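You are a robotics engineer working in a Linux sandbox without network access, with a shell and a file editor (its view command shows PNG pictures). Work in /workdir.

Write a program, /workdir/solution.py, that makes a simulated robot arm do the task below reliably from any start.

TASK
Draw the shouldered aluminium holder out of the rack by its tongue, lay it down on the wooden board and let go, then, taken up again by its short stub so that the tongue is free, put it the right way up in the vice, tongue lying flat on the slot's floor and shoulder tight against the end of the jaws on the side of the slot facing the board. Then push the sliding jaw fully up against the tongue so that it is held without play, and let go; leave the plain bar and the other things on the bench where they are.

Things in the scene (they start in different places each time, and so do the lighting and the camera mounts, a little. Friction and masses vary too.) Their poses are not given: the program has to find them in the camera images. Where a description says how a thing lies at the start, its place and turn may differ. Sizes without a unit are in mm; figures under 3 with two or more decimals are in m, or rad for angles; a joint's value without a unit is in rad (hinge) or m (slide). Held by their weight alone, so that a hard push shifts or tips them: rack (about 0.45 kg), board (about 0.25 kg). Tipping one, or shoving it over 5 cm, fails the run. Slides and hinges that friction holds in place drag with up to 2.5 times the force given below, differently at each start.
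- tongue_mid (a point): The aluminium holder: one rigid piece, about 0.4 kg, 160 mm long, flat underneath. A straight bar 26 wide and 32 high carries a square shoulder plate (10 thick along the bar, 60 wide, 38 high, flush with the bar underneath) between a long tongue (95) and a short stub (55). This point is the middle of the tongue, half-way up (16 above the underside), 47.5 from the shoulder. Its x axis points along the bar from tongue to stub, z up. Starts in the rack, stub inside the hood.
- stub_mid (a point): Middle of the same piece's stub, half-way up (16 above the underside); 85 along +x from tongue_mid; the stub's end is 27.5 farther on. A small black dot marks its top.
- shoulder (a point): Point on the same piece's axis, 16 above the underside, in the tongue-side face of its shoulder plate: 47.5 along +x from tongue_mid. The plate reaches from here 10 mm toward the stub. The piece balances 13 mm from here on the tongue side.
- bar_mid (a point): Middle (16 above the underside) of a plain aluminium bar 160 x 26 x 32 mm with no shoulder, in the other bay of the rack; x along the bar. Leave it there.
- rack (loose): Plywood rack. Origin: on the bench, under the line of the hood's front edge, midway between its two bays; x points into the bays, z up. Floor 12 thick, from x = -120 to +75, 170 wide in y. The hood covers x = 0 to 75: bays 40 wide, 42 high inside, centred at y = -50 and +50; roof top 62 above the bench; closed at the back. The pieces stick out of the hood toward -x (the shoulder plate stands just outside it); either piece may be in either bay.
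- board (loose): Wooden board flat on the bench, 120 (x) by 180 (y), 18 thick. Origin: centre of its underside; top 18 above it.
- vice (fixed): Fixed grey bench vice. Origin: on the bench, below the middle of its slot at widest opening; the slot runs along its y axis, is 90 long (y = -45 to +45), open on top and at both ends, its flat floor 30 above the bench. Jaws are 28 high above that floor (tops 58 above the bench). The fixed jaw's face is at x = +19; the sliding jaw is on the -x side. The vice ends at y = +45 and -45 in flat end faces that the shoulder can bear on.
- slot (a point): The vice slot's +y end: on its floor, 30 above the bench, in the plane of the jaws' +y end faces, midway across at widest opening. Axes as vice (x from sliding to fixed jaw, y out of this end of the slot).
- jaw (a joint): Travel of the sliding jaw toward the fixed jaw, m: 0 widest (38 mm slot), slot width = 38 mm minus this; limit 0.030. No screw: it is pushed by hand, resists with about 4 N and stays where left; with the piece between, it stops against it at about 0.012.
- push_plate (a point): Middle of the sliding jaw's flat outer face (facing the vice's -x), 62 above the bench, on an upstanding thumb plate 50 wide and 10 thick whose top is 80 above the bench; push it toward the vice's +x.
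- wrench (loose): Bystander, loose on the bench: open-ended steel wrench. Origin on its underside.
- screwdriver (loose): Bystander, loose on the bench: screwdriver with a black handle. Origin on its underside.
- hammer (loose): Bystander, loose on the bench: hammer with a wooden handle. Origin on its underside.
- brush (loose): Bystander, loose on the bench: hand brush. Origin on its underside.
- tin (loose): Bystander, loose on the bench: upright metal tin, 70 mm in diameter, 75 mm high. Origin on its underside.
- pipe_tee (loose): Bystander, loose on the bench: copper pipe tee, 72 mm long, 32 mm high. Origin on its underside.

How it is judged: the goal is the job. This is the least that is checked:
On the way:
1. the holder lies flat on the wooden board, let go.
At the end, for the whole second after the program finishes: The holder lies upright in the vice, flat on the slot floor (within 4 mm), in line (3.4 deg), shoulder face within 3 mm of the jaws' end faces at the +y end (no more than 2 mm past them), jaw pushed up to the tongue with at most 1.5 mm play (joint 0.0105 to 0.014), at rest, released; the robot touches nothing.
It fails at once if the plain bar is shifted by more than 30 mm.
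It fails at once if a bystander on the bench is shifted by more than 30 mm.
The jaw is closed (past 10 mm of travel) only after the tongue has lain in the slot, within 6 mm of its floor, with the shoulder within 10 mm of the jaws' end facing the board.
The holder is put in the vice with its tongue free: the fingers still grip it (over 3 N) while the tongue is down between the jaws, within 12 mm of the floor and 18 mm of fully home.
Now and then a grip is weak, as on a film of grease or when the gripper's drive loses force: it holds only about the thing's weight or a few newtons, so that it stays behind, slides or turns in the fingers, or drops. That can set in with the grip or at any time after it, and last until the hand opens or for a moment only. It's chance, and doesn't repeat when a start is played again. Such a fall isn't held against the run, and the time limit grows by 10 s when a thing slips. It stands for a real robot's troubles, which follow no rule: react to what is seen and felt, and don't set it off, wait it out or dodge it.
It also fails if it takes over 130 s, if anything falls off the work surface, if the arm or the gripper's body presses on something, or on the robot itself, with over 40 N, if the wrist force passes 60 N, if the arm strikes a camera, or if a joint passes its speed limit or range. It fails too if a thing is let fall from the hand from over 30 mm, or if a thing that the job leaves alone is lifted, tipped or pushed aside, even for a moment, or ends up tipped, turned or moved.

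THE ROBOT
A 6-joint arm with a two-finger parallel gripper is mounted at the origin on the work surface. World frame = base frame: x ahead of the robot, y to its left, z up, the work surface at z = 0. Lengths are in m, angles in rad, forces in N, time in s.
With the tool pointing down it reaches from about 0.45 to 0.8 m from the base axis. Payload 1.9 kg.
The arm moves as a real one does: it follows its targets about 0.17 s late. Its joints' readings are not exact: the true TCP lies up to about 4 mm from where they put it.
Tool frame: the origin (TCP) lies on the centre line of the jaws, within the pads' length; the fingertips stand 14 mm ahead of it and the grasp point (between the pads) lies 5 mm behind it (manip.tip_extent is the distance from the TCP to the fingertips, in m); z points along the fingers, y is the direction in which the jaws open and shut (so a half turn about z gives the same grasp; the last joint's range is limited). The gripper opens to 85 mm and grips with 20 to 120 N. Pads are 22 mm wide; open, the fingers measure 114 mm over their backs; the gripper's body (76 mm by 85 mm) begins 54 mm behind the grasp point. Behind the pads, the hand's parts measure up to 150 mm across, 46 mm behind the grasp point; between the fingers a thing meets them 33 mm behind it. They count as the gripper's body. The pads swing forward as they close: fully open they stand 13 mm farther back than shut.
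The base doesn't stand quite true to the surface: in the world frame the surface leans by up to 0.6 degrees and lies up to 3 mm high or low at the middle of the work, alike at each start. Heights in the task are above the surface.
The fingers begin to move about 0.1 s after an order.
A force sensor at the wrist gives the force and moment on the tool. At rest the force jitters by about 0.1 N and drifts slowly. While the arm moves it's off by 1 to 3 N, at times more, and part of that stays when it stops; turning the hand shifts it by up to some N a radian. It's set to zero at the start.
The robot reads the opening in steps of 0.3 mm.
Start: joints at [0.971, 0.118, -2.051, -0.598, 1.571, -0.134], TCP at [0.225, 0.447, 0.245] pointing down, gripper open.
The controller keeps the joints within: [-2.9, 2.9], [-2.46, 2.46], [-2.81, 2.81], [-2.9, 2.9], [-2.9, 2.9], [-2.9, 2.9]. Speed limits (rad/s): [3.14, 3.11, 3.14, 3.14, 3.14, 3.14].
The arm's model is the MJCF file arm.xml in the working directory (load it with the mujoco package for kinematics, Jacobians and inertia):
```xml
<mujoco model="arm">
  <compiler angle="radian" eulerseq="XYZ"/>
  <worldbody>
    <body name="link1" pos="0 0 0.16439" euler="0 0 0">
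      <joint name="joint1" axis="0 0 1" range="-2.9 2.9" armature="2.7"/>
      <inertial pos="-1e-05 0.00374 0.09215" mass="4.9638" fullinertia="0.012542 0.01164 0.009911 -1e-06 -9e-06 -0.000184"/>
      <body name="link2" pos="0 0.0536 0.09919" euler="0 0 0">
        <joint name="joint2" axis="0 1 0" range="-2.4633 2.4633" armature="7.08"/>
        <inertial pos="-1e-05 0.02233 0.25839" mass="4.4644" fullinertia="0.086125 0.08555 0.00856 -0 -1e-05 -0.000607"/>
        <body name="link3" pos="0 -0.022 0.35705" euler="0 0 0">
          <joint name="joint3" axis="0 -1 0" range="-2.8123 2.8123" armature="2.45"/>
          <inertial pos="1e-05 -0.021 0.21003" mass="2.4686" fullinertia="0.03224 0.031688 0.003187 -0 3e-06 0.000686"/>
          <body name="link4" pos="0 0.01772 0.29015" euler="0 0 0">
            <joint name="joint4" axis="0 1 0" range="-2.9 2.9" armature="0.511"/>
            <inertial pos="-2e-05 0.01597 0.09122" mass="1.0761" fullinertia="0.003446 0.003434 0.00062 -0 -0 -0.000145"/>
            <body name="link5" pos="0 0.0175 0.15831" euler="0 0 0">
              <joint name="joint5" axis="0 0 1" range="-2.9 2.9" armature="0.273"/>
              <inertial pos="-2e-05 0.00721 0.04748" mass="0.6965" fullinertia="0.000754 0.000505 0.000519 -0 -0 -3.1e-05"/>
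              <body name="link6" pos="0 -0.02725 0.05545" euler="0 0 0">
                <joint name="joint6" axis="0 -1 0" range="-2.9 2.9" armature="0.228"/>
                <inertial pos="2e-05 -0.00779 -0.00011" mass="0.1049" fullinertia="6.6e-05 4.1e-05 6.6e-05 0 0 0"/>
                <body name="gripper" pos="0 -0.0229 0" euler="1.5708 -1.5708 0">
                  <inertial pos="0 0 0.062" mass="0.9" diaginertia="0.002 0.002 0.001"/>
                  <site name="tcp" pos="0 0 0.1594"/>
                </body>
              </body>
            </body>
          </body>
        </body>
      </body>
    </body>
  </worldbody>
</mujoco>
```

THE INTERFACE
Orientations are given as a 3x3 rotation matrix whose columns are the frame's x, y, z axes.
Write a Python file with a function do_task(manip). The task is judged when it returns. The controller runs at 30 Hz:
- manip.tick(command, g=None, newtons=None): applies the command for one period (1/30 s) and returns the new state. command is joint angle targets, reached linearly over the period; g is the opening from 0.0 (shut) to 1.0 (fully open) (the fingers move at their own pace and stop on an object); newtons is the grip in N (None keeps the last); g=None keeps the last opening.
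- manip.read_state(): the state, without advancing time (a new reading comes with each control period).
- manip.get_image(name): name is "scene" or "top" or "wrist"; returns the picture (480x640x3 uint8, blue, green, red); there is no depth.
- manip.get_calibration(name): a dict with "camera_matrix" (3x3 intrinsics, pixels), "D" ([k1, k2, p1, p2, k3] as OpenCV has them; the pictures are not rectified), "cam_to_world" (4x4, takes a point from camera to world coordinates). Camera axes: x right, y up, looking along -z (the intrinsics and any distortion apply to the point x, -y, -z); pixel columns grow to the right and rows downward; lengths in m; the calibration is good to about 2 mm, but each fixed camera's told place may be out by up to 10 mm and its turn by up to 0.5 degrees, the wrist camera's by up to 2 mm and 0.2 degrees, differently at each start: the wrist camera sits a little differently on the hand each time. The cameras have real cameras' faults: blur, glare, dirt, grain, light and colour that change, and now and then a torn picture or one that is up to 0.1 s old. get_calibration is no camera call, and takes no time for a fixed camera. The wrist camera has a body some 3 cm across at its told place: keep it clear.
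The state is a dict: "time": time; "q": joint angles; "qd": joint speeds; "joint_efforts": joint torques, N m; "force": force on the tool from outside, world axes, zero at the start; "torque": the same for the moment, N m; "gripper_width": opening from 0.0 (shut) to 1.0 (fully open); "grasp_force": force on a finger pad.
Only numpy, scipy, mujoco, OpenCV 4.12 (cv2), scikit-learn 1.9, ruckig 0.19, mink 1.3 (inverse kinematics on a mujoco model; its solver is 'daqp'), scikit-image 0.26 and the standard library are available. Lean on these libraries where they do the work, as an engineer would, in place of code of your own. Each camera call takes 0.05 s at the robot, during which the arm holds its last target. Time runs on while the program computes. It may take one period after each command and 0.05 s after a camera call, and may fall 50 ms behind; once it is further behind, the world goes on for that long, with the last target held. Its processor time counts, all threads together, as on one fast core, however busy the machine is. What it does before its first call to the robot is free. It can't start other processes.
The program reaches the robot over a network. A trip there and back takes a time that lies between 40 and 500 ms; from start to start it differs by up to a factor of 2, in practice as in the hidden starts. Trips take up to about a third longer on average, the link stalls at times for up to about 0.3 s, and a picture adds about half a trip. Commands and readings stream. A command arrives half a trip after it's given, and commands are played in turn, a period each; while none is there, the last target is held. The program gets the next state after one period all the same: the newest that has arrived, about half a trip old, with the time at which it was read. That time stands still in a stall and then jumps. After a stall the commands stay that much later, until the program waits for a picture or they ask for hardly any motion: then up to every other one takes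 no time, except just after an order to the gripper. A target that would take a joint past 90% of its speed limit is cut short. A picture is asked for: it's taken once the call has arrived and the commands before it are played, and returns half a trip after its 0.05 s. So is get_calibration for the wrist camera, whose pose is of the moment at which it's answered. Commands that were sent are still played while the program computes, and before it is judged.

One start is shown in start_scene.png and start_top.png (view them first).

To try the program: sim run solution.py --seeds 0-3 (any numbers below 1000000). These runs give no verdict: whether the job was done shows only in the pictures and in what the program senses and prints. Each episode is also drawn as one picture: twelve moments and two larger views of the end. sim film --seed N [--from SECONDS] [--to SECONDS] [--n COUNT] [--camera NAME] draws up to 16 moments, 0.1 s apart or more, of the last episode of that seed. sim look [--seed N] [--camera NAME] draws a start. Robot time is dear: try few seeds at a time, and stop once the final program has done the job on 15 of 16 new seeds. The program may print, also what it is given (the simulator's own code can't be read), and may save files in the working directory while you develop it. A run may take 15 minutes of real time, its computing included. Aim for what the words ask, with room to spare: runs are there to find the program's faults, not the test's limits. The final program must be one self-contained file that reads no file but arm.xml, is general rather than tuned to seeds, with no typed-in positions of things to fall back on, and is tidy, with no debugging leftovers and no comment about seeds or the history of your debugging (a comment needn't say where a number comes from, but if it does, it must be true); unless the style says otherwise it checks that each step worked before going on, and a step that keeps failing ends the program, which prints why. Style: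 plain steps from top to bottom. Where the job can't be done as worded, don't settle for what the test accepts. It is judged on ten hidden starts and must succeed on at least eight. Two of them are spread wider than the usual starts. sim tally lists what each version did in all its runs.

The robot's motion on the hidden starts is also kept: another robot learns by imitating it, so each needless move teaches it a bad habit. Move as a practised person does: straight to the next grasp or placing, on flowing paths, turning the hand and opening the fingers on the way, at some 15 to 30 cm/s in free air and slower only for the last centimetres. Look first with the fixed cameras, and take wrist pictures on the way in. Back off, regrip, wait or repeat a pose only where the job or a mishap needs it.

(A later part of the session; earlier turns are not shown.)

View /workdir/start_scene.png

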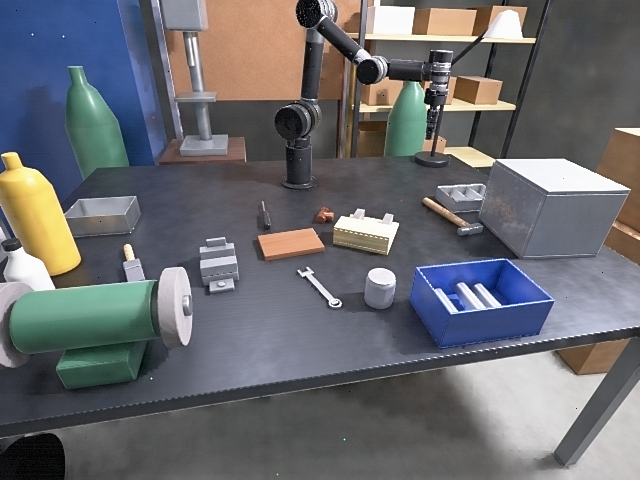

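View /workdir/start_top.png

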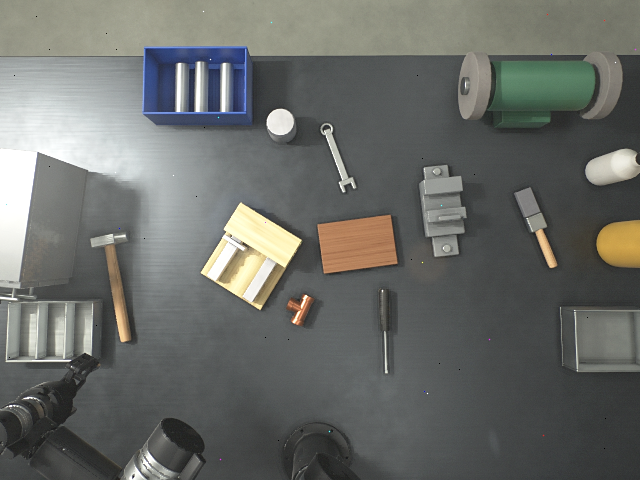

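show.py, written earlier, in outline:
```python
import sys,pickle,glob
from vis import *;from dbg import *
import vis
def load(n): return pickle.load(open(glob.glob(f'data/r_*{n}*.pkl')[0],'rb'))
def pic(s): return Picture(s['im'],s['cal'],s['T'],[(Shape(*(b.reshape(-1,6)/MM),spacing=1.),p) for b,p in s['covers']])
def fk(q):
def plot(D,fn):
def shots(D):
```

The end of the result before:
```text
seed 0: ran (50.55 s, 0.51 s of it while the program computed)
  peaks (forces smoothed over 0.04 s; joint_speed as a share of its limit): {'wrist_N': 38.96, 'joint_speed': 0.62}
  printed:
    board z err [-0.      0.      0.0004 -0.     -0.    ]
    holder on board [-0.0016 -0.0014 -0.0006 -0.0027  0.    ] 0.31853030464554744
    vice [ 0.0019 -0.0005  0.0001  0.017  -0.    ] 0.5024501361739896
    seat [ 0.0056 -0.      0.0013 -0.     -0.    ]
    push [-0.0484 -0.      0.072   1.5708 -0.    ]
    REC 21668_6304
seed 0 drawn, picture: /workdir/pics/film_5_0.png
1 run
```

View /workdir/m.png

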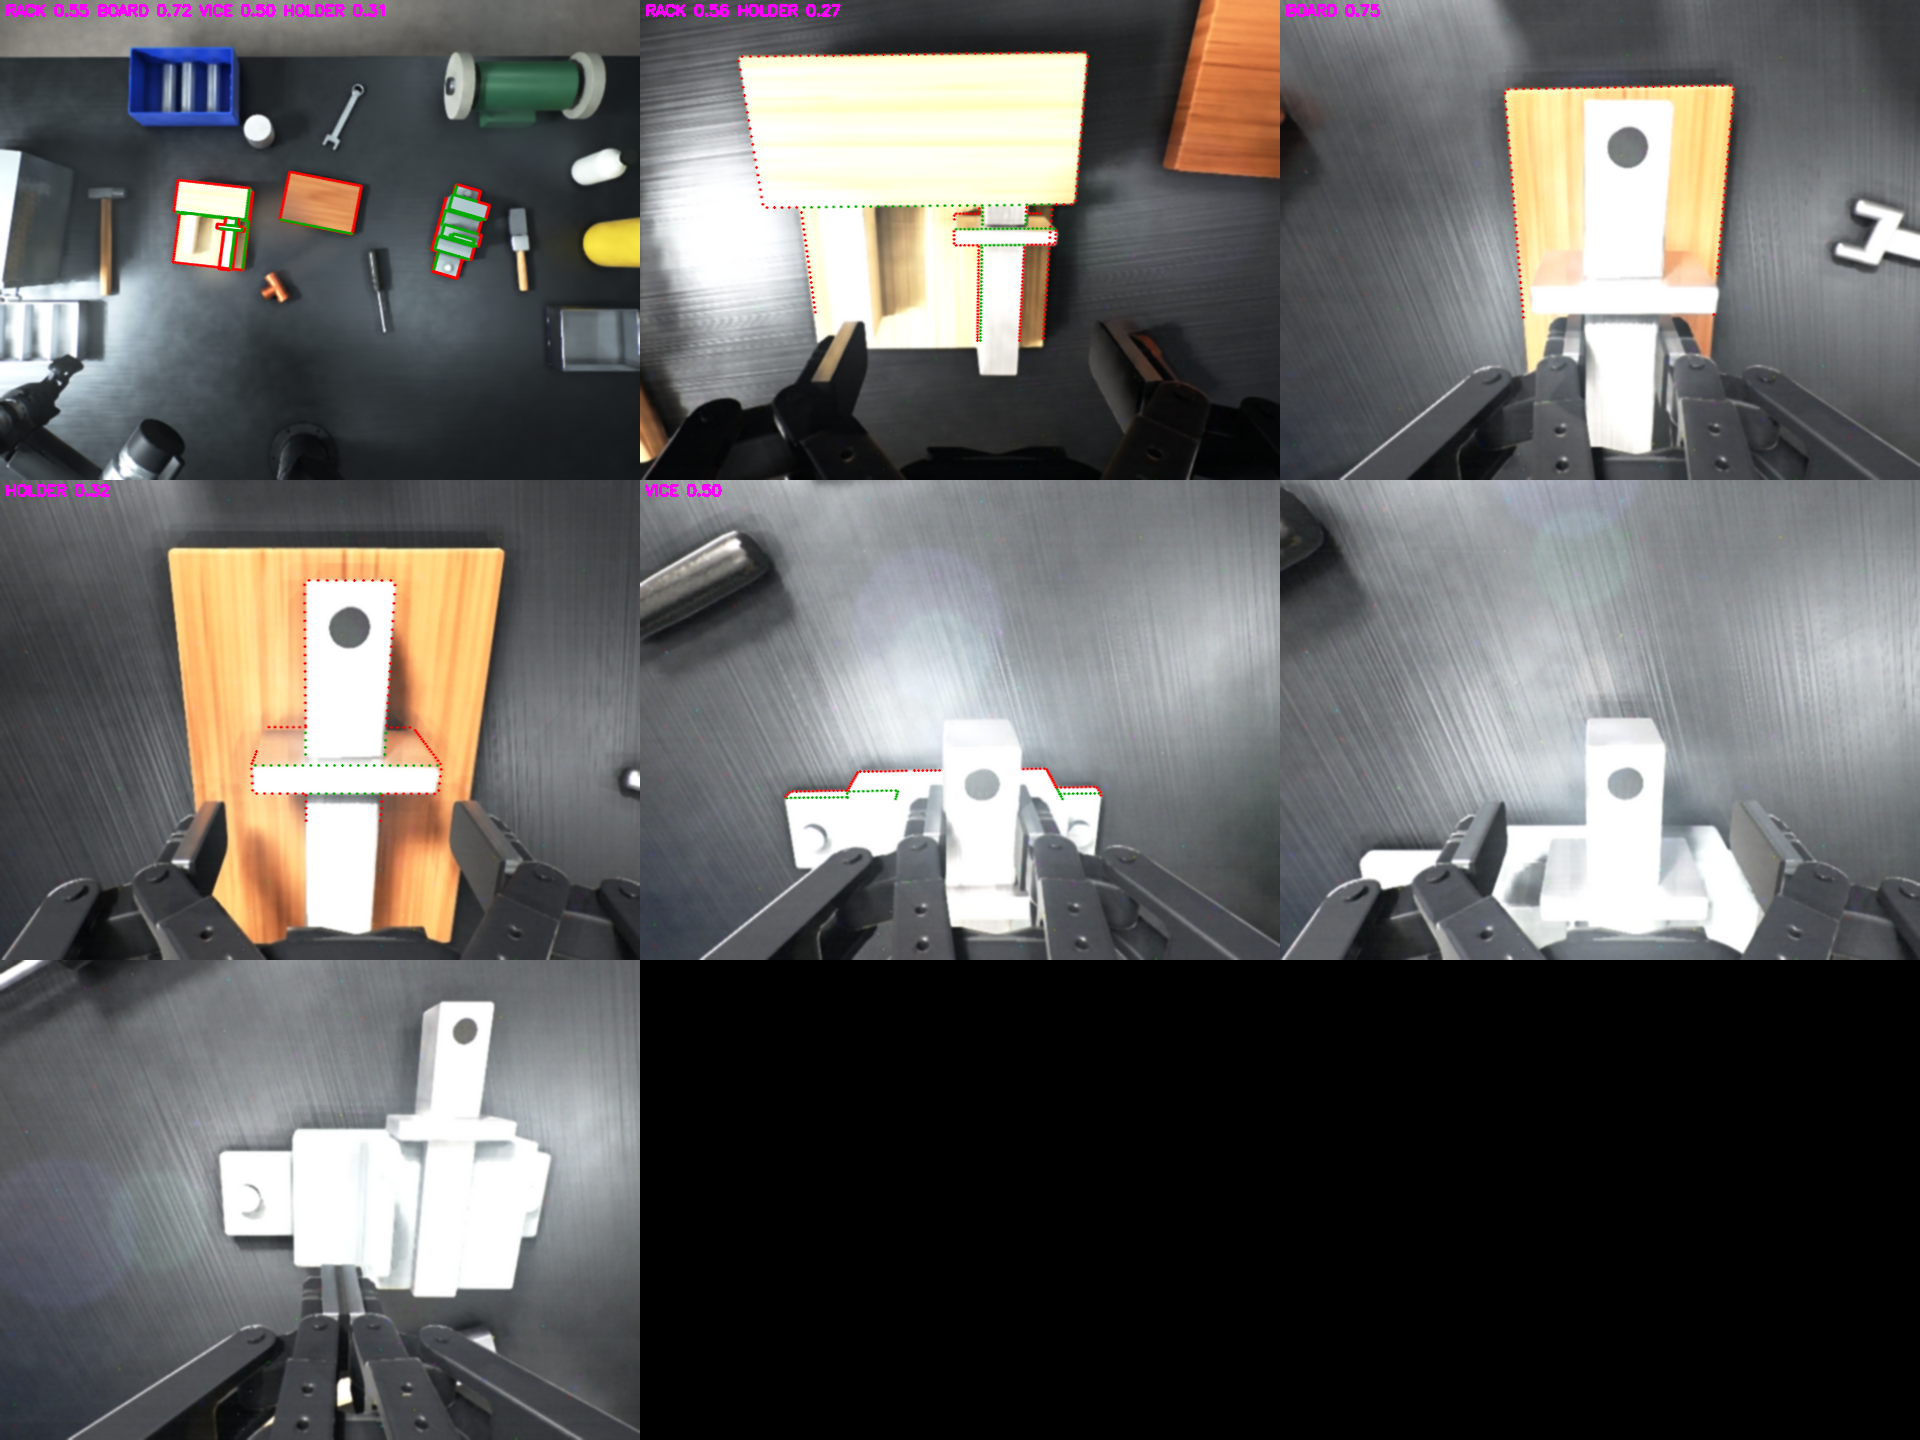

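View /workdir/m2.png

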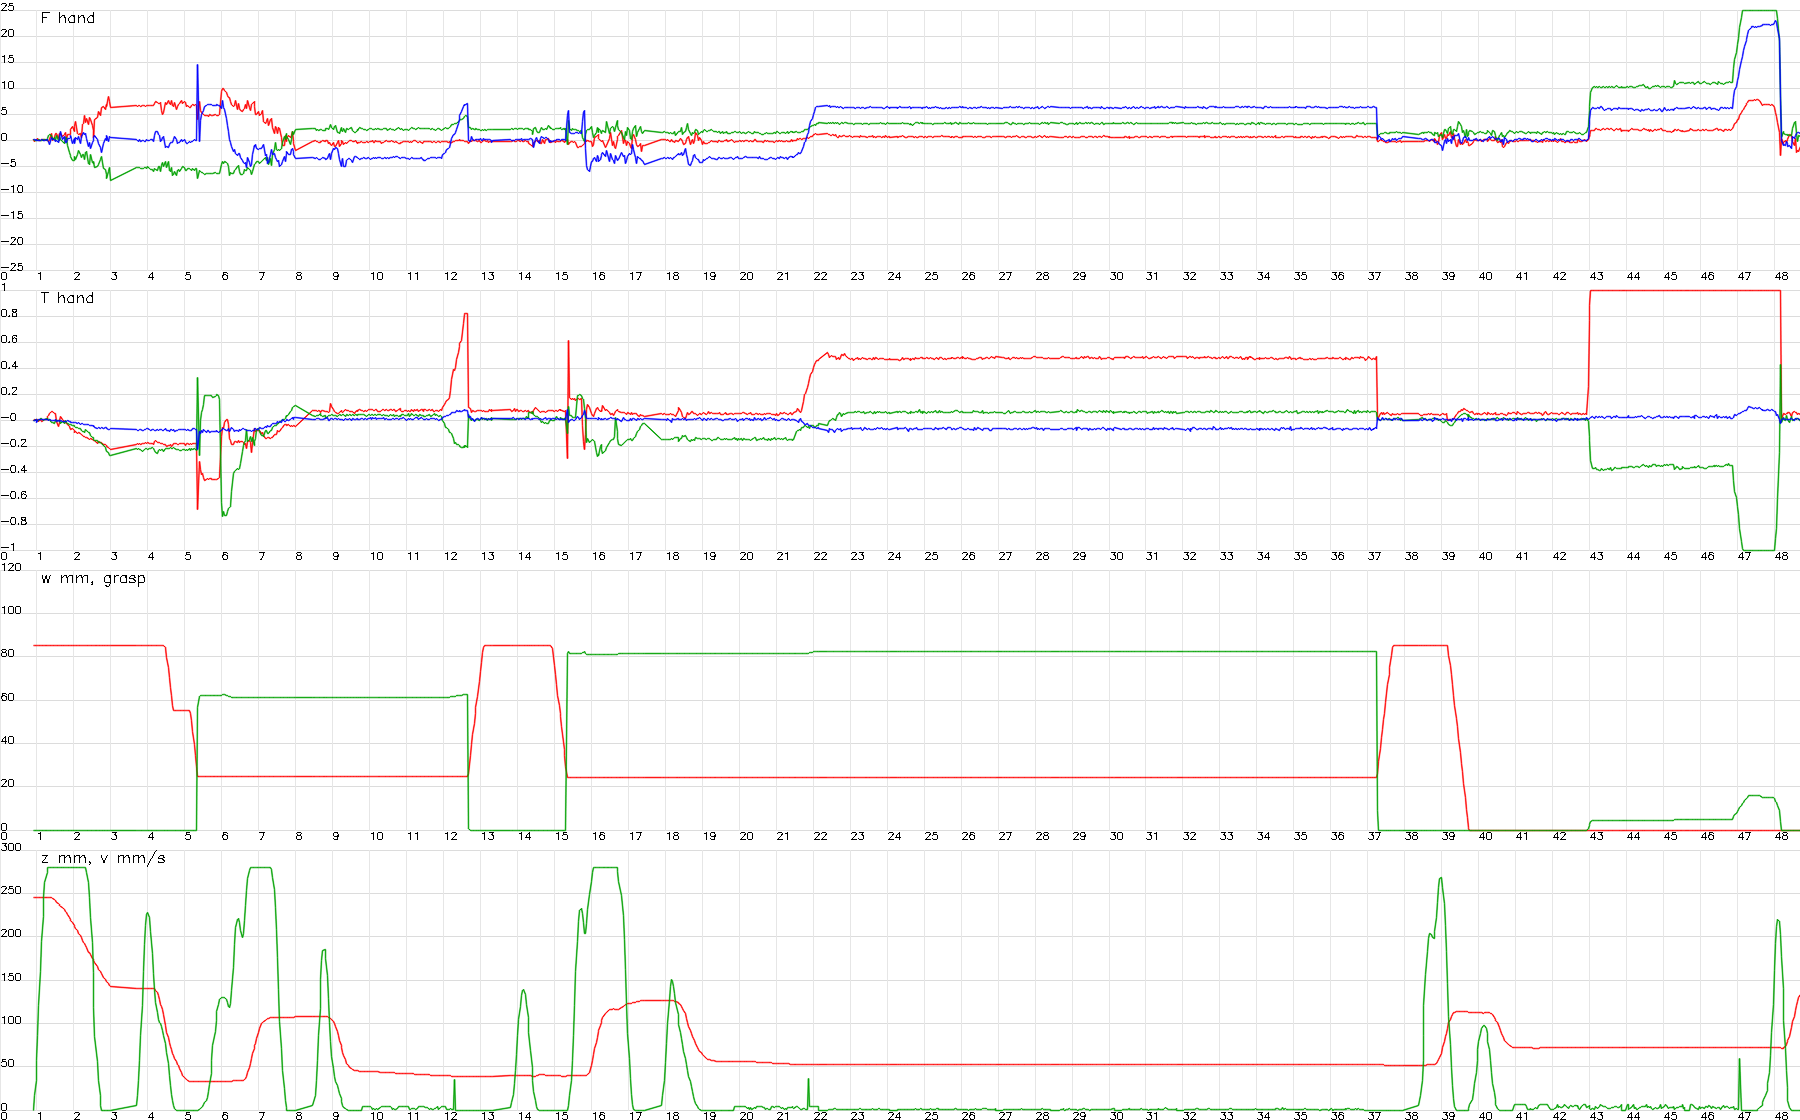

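```bash
cd /workdir; cat > lg.py <<'E'
from show import *
np.set_printoptions(precision=2,suppress=True,linewidth=200)
D=load(sys.argv[1])
for r in sys.argv[2:]:
    a,b,st=map(float,r.split(':'));c0=None
    for c,s in D['log'][::int(st)]:
        if a<=s['time']<=b:
            C=frame(*c)
            if c0 is None:c0=C
            H=fk(s['q']);R=H[:3,:3].T
            print('%.2f'%s['time'],between(c0,C)[:3,3]*1e3,between(c0,H)[:3,3]*1e3,R@s['force'],R@s['torque'],'%.1f %.0f'%(s['gripper_width']*85,s['grasp_force']))
    print()
E
python lg.py 21668 5:6.8:2 11.5:12.8:2 21:24:3 42.5:48.3:5
```

View /workdir/pics/film_5_0.png

```text
5.01 [0. 0. 0.] [0.64 0.14 4.29] [ 7.29 -5.77 -0.28] [-0.2  -0.23 -0.08] 55.1 0
5.08 [0. 0. 0.] [0.37 0.06 1.87] [ 6.71 -5.53 -0.64] [-0.18 -0.23 -0.07] 55.1 0
5.15 [0. 0. 0.] [0.33 0.08 0.98] [ 6.18 -5.59 -0.55] [-0.18 -0.23 -0.08] 53.7 0
5.21 [0. 0. 0.] [0.4  0.1  0.83] [ 6.73 -5.58 -0.2 ] [-0.18 -0.22 -0.07] 45.7 0
5.28 [0. 0. 0.] [0.47 0.1  0.8 ] [ 6.81 -5.46 -0.04] [-0.18 -0.23 -0.07] 34.3 0
5.35 [0. 0. 0.] [0.66 0.12 1.03] [ 3.93 -7.35 14.61] [-0.69  0.33 -0.23] 24.9 57
5.42 [0.   0.   0.05] [0.72 0.1  0.99] [ 5.75 -6.03  3.7 ] [-0.38 -0.   -0.1 ] 24.9 62
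5.47 [0.   0.   0.27] [0.72 0.08 0.97] [ 5.18 -6.32  5.23] [-0.41  0.08 -0.1 ] 24.9 62
5.53 [0.   0.   0.76] [0.75 0.12 1.02] [ 4.69 -6.55  6.5 ] [-0.46  0.19 -0.08] 24.9 62
5.62 [-0.35 -0.    1.55] [0.78 0.1  1.03] [ 4.63 -6.45  6.86] [-0.45  0.19 -0.08] 24.9 62
5.67 [-1.77 -0.01  2.45] [0.74 0.12 1.  ] [ 4.86 -6.45  6.73] [-0.45  0.19 -0.1 ] 24.9 62
5.72 [-4.95 -0.03  3.24] [0.75 0.08 1.01] [ 4.67 -6.5   6.74] [-0.45  0.19 -0.09] 24.9 62
5.82 [-10.44  -0.06   3.73] [0.72 0.11 1.  ] [ 4.85 -6.34  6.69] [-0.46  0.18 -0.09] 24.9 62
5.87 [-17.69  -0.11   3.95] [0.74 0.1  1.  ] [ 4.66 -6.46  6.77] [-0.46  0.2  -0.08] 24.9 62
5.94 [-26.    -0.16   4.  ] [0.74 0.09 0.98] [ 4.89 -6.37  6.56] [-0.44  0.16 -0.09] 24.9 62
6.02 [-34.67  -0.21   4.  ] [0.66 0.07 0.99] [ 9.86 -4.22  7.68] [-0.06 -0.74 -0.07] 24.9 62
6.08 [-43.33  -0.26   4.  ] [-0.09 -0.17  1.02] [ 9.54 -4.09  5.95] [-0.02 -0.73 -0.07] 24.9 62
6.15 [-51.69  -0.31   4.67] [-2.81 -1.11  1.03] [ 8.63 -4.59  2.76] [ 0.   -0.71 -0.08] 24.9 62
6.22 [-59.03  -0.35   7.52] [-7.13 -2.3   1.11] [ 8.13 -6.86  0.03] [-0.14 -0.67 -0.09] 24.9 62
6.27 [-64.67  -0.39  14.05] [-11.7   -2.77   1.28] [ 6.76 -6.47 -1.27] [-0.19 -0.55 -0.06] 24.9 61
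6.34 [-67.98  -0.46  25.41] [-20.01  -2.82   1.56] [ 6.61 -5.92 -1.81] [-0.16 -0.39 -0.08] 24.9 61
6.42 [-68.82  -1.3   39.69] [-29.16  -2.78   1.63] [ 5.87 -5.18 -3.08] [-0.17 -0.37 -0.08] 24.9 61
6.48 [-66.89  -4.08  53.83] [-37.57  -2.76   1.68] [ 6.08 -6.07 -2.52] [-0.17 -0.37 -0.08] 24.9 61
6.55 [-61.92  -9.97  64.81] [-46.07  -2.86   2.03] [ 5.56 -6.68 -3.96] [-0.17 -0.24 -0.07] 24.9 61
6.61 [-53.83 -19.55  71.03] [-53.39  -3.03   3.07] [ 5.97 -5.68 -4.43] [-0.19 -0.17 -0.08] 24.9 61
6.67 [-43.45 -31.83  73.73] [-60.37  -3.2    6.92] [ 6.03 -5.95 -5.3 ] [-0.22 -0.07 -0.08] 24.9 61
6.75 [-31.76 -45.65  74.43] [-65.02  -3.05  16.51] [ 6.3  -5.73 -4.28] [-0.15 -0.15 -0.08] 24.9 61

11.50 [-0.  0.  0.] [-0.05 -0.07  1.12] [-0.23  2.24 -3.91] [0.08 0.03 0.01] 24.9 61
11.57 [-0.    0.   -0.17] [-0.03 -0.04  1.02] [-0.31  2.2  -3.48] [0.08 0.03 0.01] 24.9 61
11.66 [-0.    0.   -0.24] [-0.06 -0.06  0.94] [-0.37  2.1  -3.32] [0.08 0.03 0.01] 24.9 61
11.72 [-0.   0.  -0.3] [-0.02 -0.07  0.84] [-0.38  2.11 -3.29] [0.07 0.04 0.01] 24.9 61
11.78 [-0.    0.   -0.42] [-0.02 -0.05  0.68] [-0.39  1.85 -3.45] [0.07 0.04 0.  ] 24.9 61
11.82 [-0.    0.   -0.64] [-0.05 -0.05  0.53] [-0.35  2.2  -3.28] [0.07 0.03 0.01] 24.9 61
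11.93 [-0.    0.   -0.78] [-0.07 -0.01  0.16] [-0.48  2.02 -3.41] [0.08 0.03 0.01] 24.9 61
11.98 [-0.    0.   -1.02] [-0.06 -0.02  0.02] [-0.35  1.97 -2.73] [ 0.1  -0.    0.02] 24.9 61
12.05 [-0.    0.   -1.26] [-0.05 -0.05 -0.08] [-0.34  2.41 -2.38] [ 0.14 -0.05  0.03] 24.9 61
12.12 [-0.    0.   -1.31] [-0.04 -0.08 -0.14] [-0.55  2.19 -1.71] [ 0.16 -0.07  0.03] 24.9 61
12.19 [-0.    0.   -1.41] [-0.06 -0.11 -0.21] [-0.62  2.58 -0.73] [ 0.22 -0.1   0.04] 24.9 61
12.26 [-0.    0.   -1.42] [-0.05 -0.19 -0.23] [-0.27  3.03  1.05] [ 0.39 -0.14  0.06] 24.9 62
12.32 [-0.    0.   -0.23] [-0.02 -0.35 -0.23] [-0.05  3.25  1.42] [ 0.41 -0.17  0.06] 24.9 62
12.39 [-0.    0.   -0.23] [-0.03 -0.5  -0.28] [-0.1   3.53  3.2 ] [ 0.52 -0.19  0.07] 24.9 62
12.44 [-0.    0.   -0.23] [-0.03 -0.61 -0.3 ] [-0.02  3.94  4.64] [ 0.59 -0.21  0.06] 24.9 62
12.53 [-0.    0.   -0.23] [-0.05 -0.73 -0.34] [-0.17  4.21  6.39] [ 0.74 -0.21  0.08] 24.9 62
12.57 [-0.    0.   -0.23] [-0.04 -0.78 -0.29] [-0.21  4.48  6.69] [ 0.82 -0.21  0.07] 24.9 62
12.63 [-0.    0.   -0.23] [-0.05 -0.75 -0.36] [-0.26  4.57  7.06] [ 0.82 -0.21  0.08] 24.9 62
12.72 [-0.    0.   -0.23] [-0.03 -0.69 -0.43] [-0.12  2.37 -0.3 ] [0.09 0.   0.02] 34.3 0
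12.79 [-0.    0.   -0.23] [-0.04 -0.68 -0.42] [-0.05  2.17  0.08] [0.08 0.01 0.01] 44.3 0

21.07 [0. 0. 0.] [0.03 0.01 1.09] [-0.19  1.17 -3.63] [ 0.05 -0.14 -0.01] 24.3 81
21.18 [ 0.    0.   -0.24] [ 0.04 -0.02  0.94] [-0.31  1.48 -3.38] [ 0.05 -0.15  0.01] 24.3 81
21.27 [ 0.    0.   -0.32] [ 0.01 -0.04  0.78] [-0.02  1.38 -3.29] [ 0.05 -0.15 -0.  ] 24.3 81
21.38 [ 0.    0.   -0.63] [-0.01 -0.02  0.49] [-0.24  1.56 -3.17] [ 0.06 -0.15 -0.  ] 24.3 81
21.44 [ 0.    0.   -0.93] [-0.01 -0.03  0.31] [-0.18  1.55 -3.19] [ 0.04 -0.15  0.01] 24.3 81
21.57 [ 0.    0.   -1.13] [-0.   -0.06 -0.03] [ 0.24  1.43 -2.84] [ 0.09 -0.08 -0.01] 24.3 81
21.65 [ 0.    0.   -1.31] [-0.09 -0.07 -0.1 ] [ 0.33  1.48 -2.56] [ 0.06 -0.08  0.01] 24.3 81
21.76 [ 0.    0.   -1.43] [-0.11 -0.1  -0.24] [ 0.29  2.05 -0.54] [ 0.19 -0.04 -0.03] 24.3 81
21.88 [ 0.    0.   -0.24] [-0.16 -0.26 -0.25] [0.22 2.3  1.43] [ 0.28 -0.05 -0.04] 24.3 82
21.97 [-0.36  0.   -0.24] [-0.16 -0.38 -0.29] [0.77 2.71 4.08] [ 0.37 -0.04 -0.05] 24.3 82
22.07 [-0.72  0.   -0.24] [-0.2  -0.41 -0.38] [1.16 2.82 6.16] [ 0.44 -0.05 -0.05] 24.3 82
22.15 [-1.08  0.   -0.24] [-0.23 -0.48 -0.38] [1.14 3.4  6.36] [ 0.47 -0.03 -0.06] 24.3 82
22.15 [-1.43  0.   -0.24] [-0.23 -0.48 -0.38] [1.14 3.4  6.36] [ 0.47 -0.03 -0.06] 24.3 82
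22.38 [-1.43  0.   -0.24] [-0.21 -0.44 -0.43] [1.3  3.25 6.55] [ 0.52 -0.04 -0.08] 24.3 82
22.47 [-1.44 -0.   -0.24] [-0.25 -0.44 -0.42] [0.89 3.35 6.25] [ 0.49 -0.01 -0.08] 24.3 82
22.57 [-1.38  0.   -0.24] [-0.22 -0.45 -0.4 ] [0.85 3.16 6.47] [ 0.49  0.   -0.09] 24.3 82
22.67 [-1.41  0.   -0.24] [-0.21 -0.44 -0.43] [0.53 3.29 6.35] [ 0.47  0.04 -0.07] 24.3 82
22.74 [-1.44  0.   -0.24] [-0.21 -0.46 -0.38] [0.6  3.19 6.43] [ 0.48  0.05 -0.07] 24.3 82
22.85 [-1.43  0.   -0.24] [-0.24 -0.43 -0.44] [0.86 3.32 6.29] [ 0.51  0.04 -0.07] 24.3 82
22.98 [-1.43  0.   -0.24] [-0.24 -0.45 -0.41] [0.85 3.12 6.28] [ 0.47  0.06 -0.06] 24.3 82
23.06 [-1.41  0.   -0.24] [-0.23 -0.45 -0.4 ] [0.55 3.22 6.23] [ 0.47  0.06 -0.07] 24.3 82
23.18 [-1.44  0.   -0.24] [-0.21 -0.47 -0.39] [0.6  3.24 6.32] [ 0.47  0.06 -0.06] 24.3 82
23.24 [-1.45  0.   -0.24] [-0.19 -0.44 -0.43] [0.46 3.16 6.26] [ 0.47  0.06 -0.06] 24.3 82
23.34 [-1.4   0.   -0.24] [-0.22 -0.45 -0.43] [0.62 3.08 6.17] [ 0.48  0.06 -0.08] 24.3 82
23.47 [-1.41  0.   -0.24] [-0.21 -0.44 -0.43] [0.53 3.14 6.18] [ 0.47  0.06 -0.07] 24.3 82
23.57 [-1.42  0.   -0.24] [-0.27 -0.43 -0.4 ] [0.66 3.21 6.31] [ 0.47  0.06 -0.07] 24.3 82
23.66 [-1.42  0.   -0.24] [-0.21 -0.47 -0.38] [0.66 3.17 6.2 ] [ 0.46  0.06 -0.07] 24.3 82
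23.77 [-1.45  0.   -0.24] [-0.21 -0.46 -0.39] [0.68 3.15 6.31] [ 0.47  0.06 -0.07] 24.3 82
23.86 [-1.43  0.   -0.24] [-0.24 -0.46 -0.38] [0.54 3.2  6.18] [ 0.47  0.06 -0.06] 24.3 82
23.96 [-1.44  0.   -0.24] [-0.24 -0.46 -0.4 ] [0.82 3.   6.27] [ 0.47  0.07 -0.07] 24.3 82

42.63 [0. 0. 0.] [-0.1   1.88 -0.02] [-0.43  1.32  0.18] [0.05 0.01 0.01] 0.0 0
42.77 [ 0.   -0.55  0.  ] [0.03 1.2  0.  ] [-0.27  1.09 -0.14] [0.04 0.01 0.  ] 0.0 0
42.96 [ 0.   -1.37  0.  ] [ 0.05  0.44 -0.01] [0.   2.54 0.31] [ 0.25 -0.01  0.01] -0.0 1
43.13 [ 0.   -1.71  0.  ] [ 0.03  0.15 -0.07] [ 1.91 10.29  6.13] [ 1.5  -0.37  0.01] -0.0 4
43.30 [ 0.   -2.34  0.  ] [ 0.02 -0.53 -0.08] [ 1.75 10.05  6.35] [ 1.51 -0.38  0.02] -0.0 4
43.46 [ 0.   -3.03  0.  ] [-0.02 -1.08 -0.08] [ 2.13 10.28  5.93] [ 1.5  -0.38  0.02] -0.0 4
43.63 [ 0.   -3.41  0.  ] [-0.02 -1.53 -0.09] [ 1.9  10.15  5.97] [ 1.5  -0.38  0.03] -0.0 4
43.77 [ 0.   -3.97  0.  ] [-0.01 -2.09 -0.08] [ 2.08 10.16  6.21] [ 1.5  -0.37  0.02] -0.0 4
43.88 [ 0.   -4.44  0.  ] [-0.01 -2.44 -0.08] [ 1.82 10.05  6.  ] [ 1.5  -0.36  0.02] -0.0 4
44.08 [ 0.   -4.94  0.  ] [-0.03 -3.04 -0.08] [ 1.75 10.2   5.99] [ 1.5  -0.36  0.02] -0.0 4
44.27 [ 0.   -5.41  0.  ] [-0.01 -3.44 -0.1 ] [ 1.98 10.25  5.79] [ 1.5  -0.36  0.02] -0.0 4
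44.45 [ 0.  -5.9  0. ] [-0.01 -4.03 -0.08] [ 2.24 10.61  5.59] [ 1.5  -0.34  0.02] -0.0 4
44.63 [ 0.   -6.57  0.  ] [-0.02 -4.71 -0.07] [ 1.58 10.    5.77] [ 1.5  -0.35  0.03] -0.0 4
44.78 [ 0.   -6.97  0.  ] [-0.04 -5.02 -0.09] [ 2.09 10.48  5.75] [ 1.51 -0.34  0.02] -0.0 4
44.93 [ 0.   -7.44  0.  ] [-0.03 -5.53 -0.11] [ 2.25 10.22  5.55] [ 1.5  -0.35  0.02] -0.0 4
45.12 [ 0.   -8.09  0.  ] [-0.06 -6.17 -0.11] [ 1.68 10.26  5.84] [ 1.5  -0.35  0.02] -0.0 4
45.27 [ 0.   -8.58  0.  ] [-0.05 -6.58 -0.13] [ 1.67 10.32  5.72] [ 1.5  -0.34  0.01] -0.0 4
45.44 [ 0.   -8.92  0.  ] [-0.04 -7.06 -0.11] [ 1.76 11.02  6.07] [ 1.63 -0.38  0.03] -0.0 5
45.56 [ 0.   -9.44  0.  ] [-0.06 -7.44 -0.13] [ 1.58 10.95  6.12] [ 1.62 -0.37  0.03] -0.0 5
45.80 [  0.   -10.03   0.  ] [-0.03 -8.13 -0.15] [ 1.73 10.97  6.36] [ 1.62 -0.37  0.03] -0.0 5
45.97 [  0.   -10.42   0.  ] [-0.05 -8.49 -0.14] [ 1.82 10.9   6.12] [ 1.62 -0.36  0.02] -0.0 5
46.13 [  0.   -10.89   0.  ] [-0.04 -9.03 -0.14] [ 1.97 11.06  6.32] [ 1.62 -0.37  0.02] -0.0 5
46.30 [  0.   -11.47   0.  ] [-0.05 -9.61 -0.15] [ 1.8  10.84  5.93] [ 1.62 -0.36  0.03] -0.0 5
46.47 [  0.   -11.96   0.  ] [ -0.08 -10.06  -0.11] [ 2.2  10.59  5.86] [ 1.61 -0.36  0.01] -0.0 5
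46.62 [  0.   -12.48   0.  ] [ -0.05 -10.59  -0.12] [ 1.57 10.66  5.97] [ 1.62 -0.36  0.03] -0.0 5
46.77 [  0. -13.   0.] [ -0.04 -11.08  -0.12] [ 1.93 11.19  6.07] [ 1.62 -0.35  0.03] -0.0 5
46.97 [  0.  -13.4   0. ] [ -0.05 -11.4   -0.21] [ 3.43 16.88 10.26] [ 2.59 -0.6   0.04] -0.0 8
47.13 [  0.   -11.45   0.  ] [ -0.08 -11.54  -0.23] [ 5.62 25.1  16.08] [ 3.98 -0.99  0.06] -0.0 12
47.27 [  0.   -11.45   0.  ] [ -0.13 -11.58  -0.25] [ 7.17 31.06 20.22] [ 4.99 -1.29  0.09] -0.0 15
47.45 [  0.   -11.45   0.  ] [ -0.13 -11.61  -0.26] [ 7.7  32.81 21.71] [ 5.29 -1.37  0.09] -0.0 16
47.58 [ -0.   -11.34   0.  ] [ -0.1  -11.61  -0.28] [ 7.57 32.96 21.88] [ 5.29 -1.38  0.09] -0.0 16
47.80 [-0.   -9.19  0.19] [ -0.09 -11.56  -0.3 ] [ 6.82 31.01 22.26] [ 4.92 -1.2   0.08] -0.0 15
47.97 [-0.   -4.97 10.67] [ -0.07 -11.59  -0.27] [ 6.65 30.85 22.16] [ 4.92 -1.2   0.07] -0.0 15
48.12 [-0.   -3.48 44.  ] [ -0.03 -11.43  -0.32] [ 1.41 18.89 19.52] [ 2.85 -0.25  0.01] -0.0 9
48.29 [-0.   -3.45 67.14] [ 1.62 -8.48  1.24] [-0.17  0.97 -1.08] [ 0.04 -0.01  0.  ] 0.0 0
```

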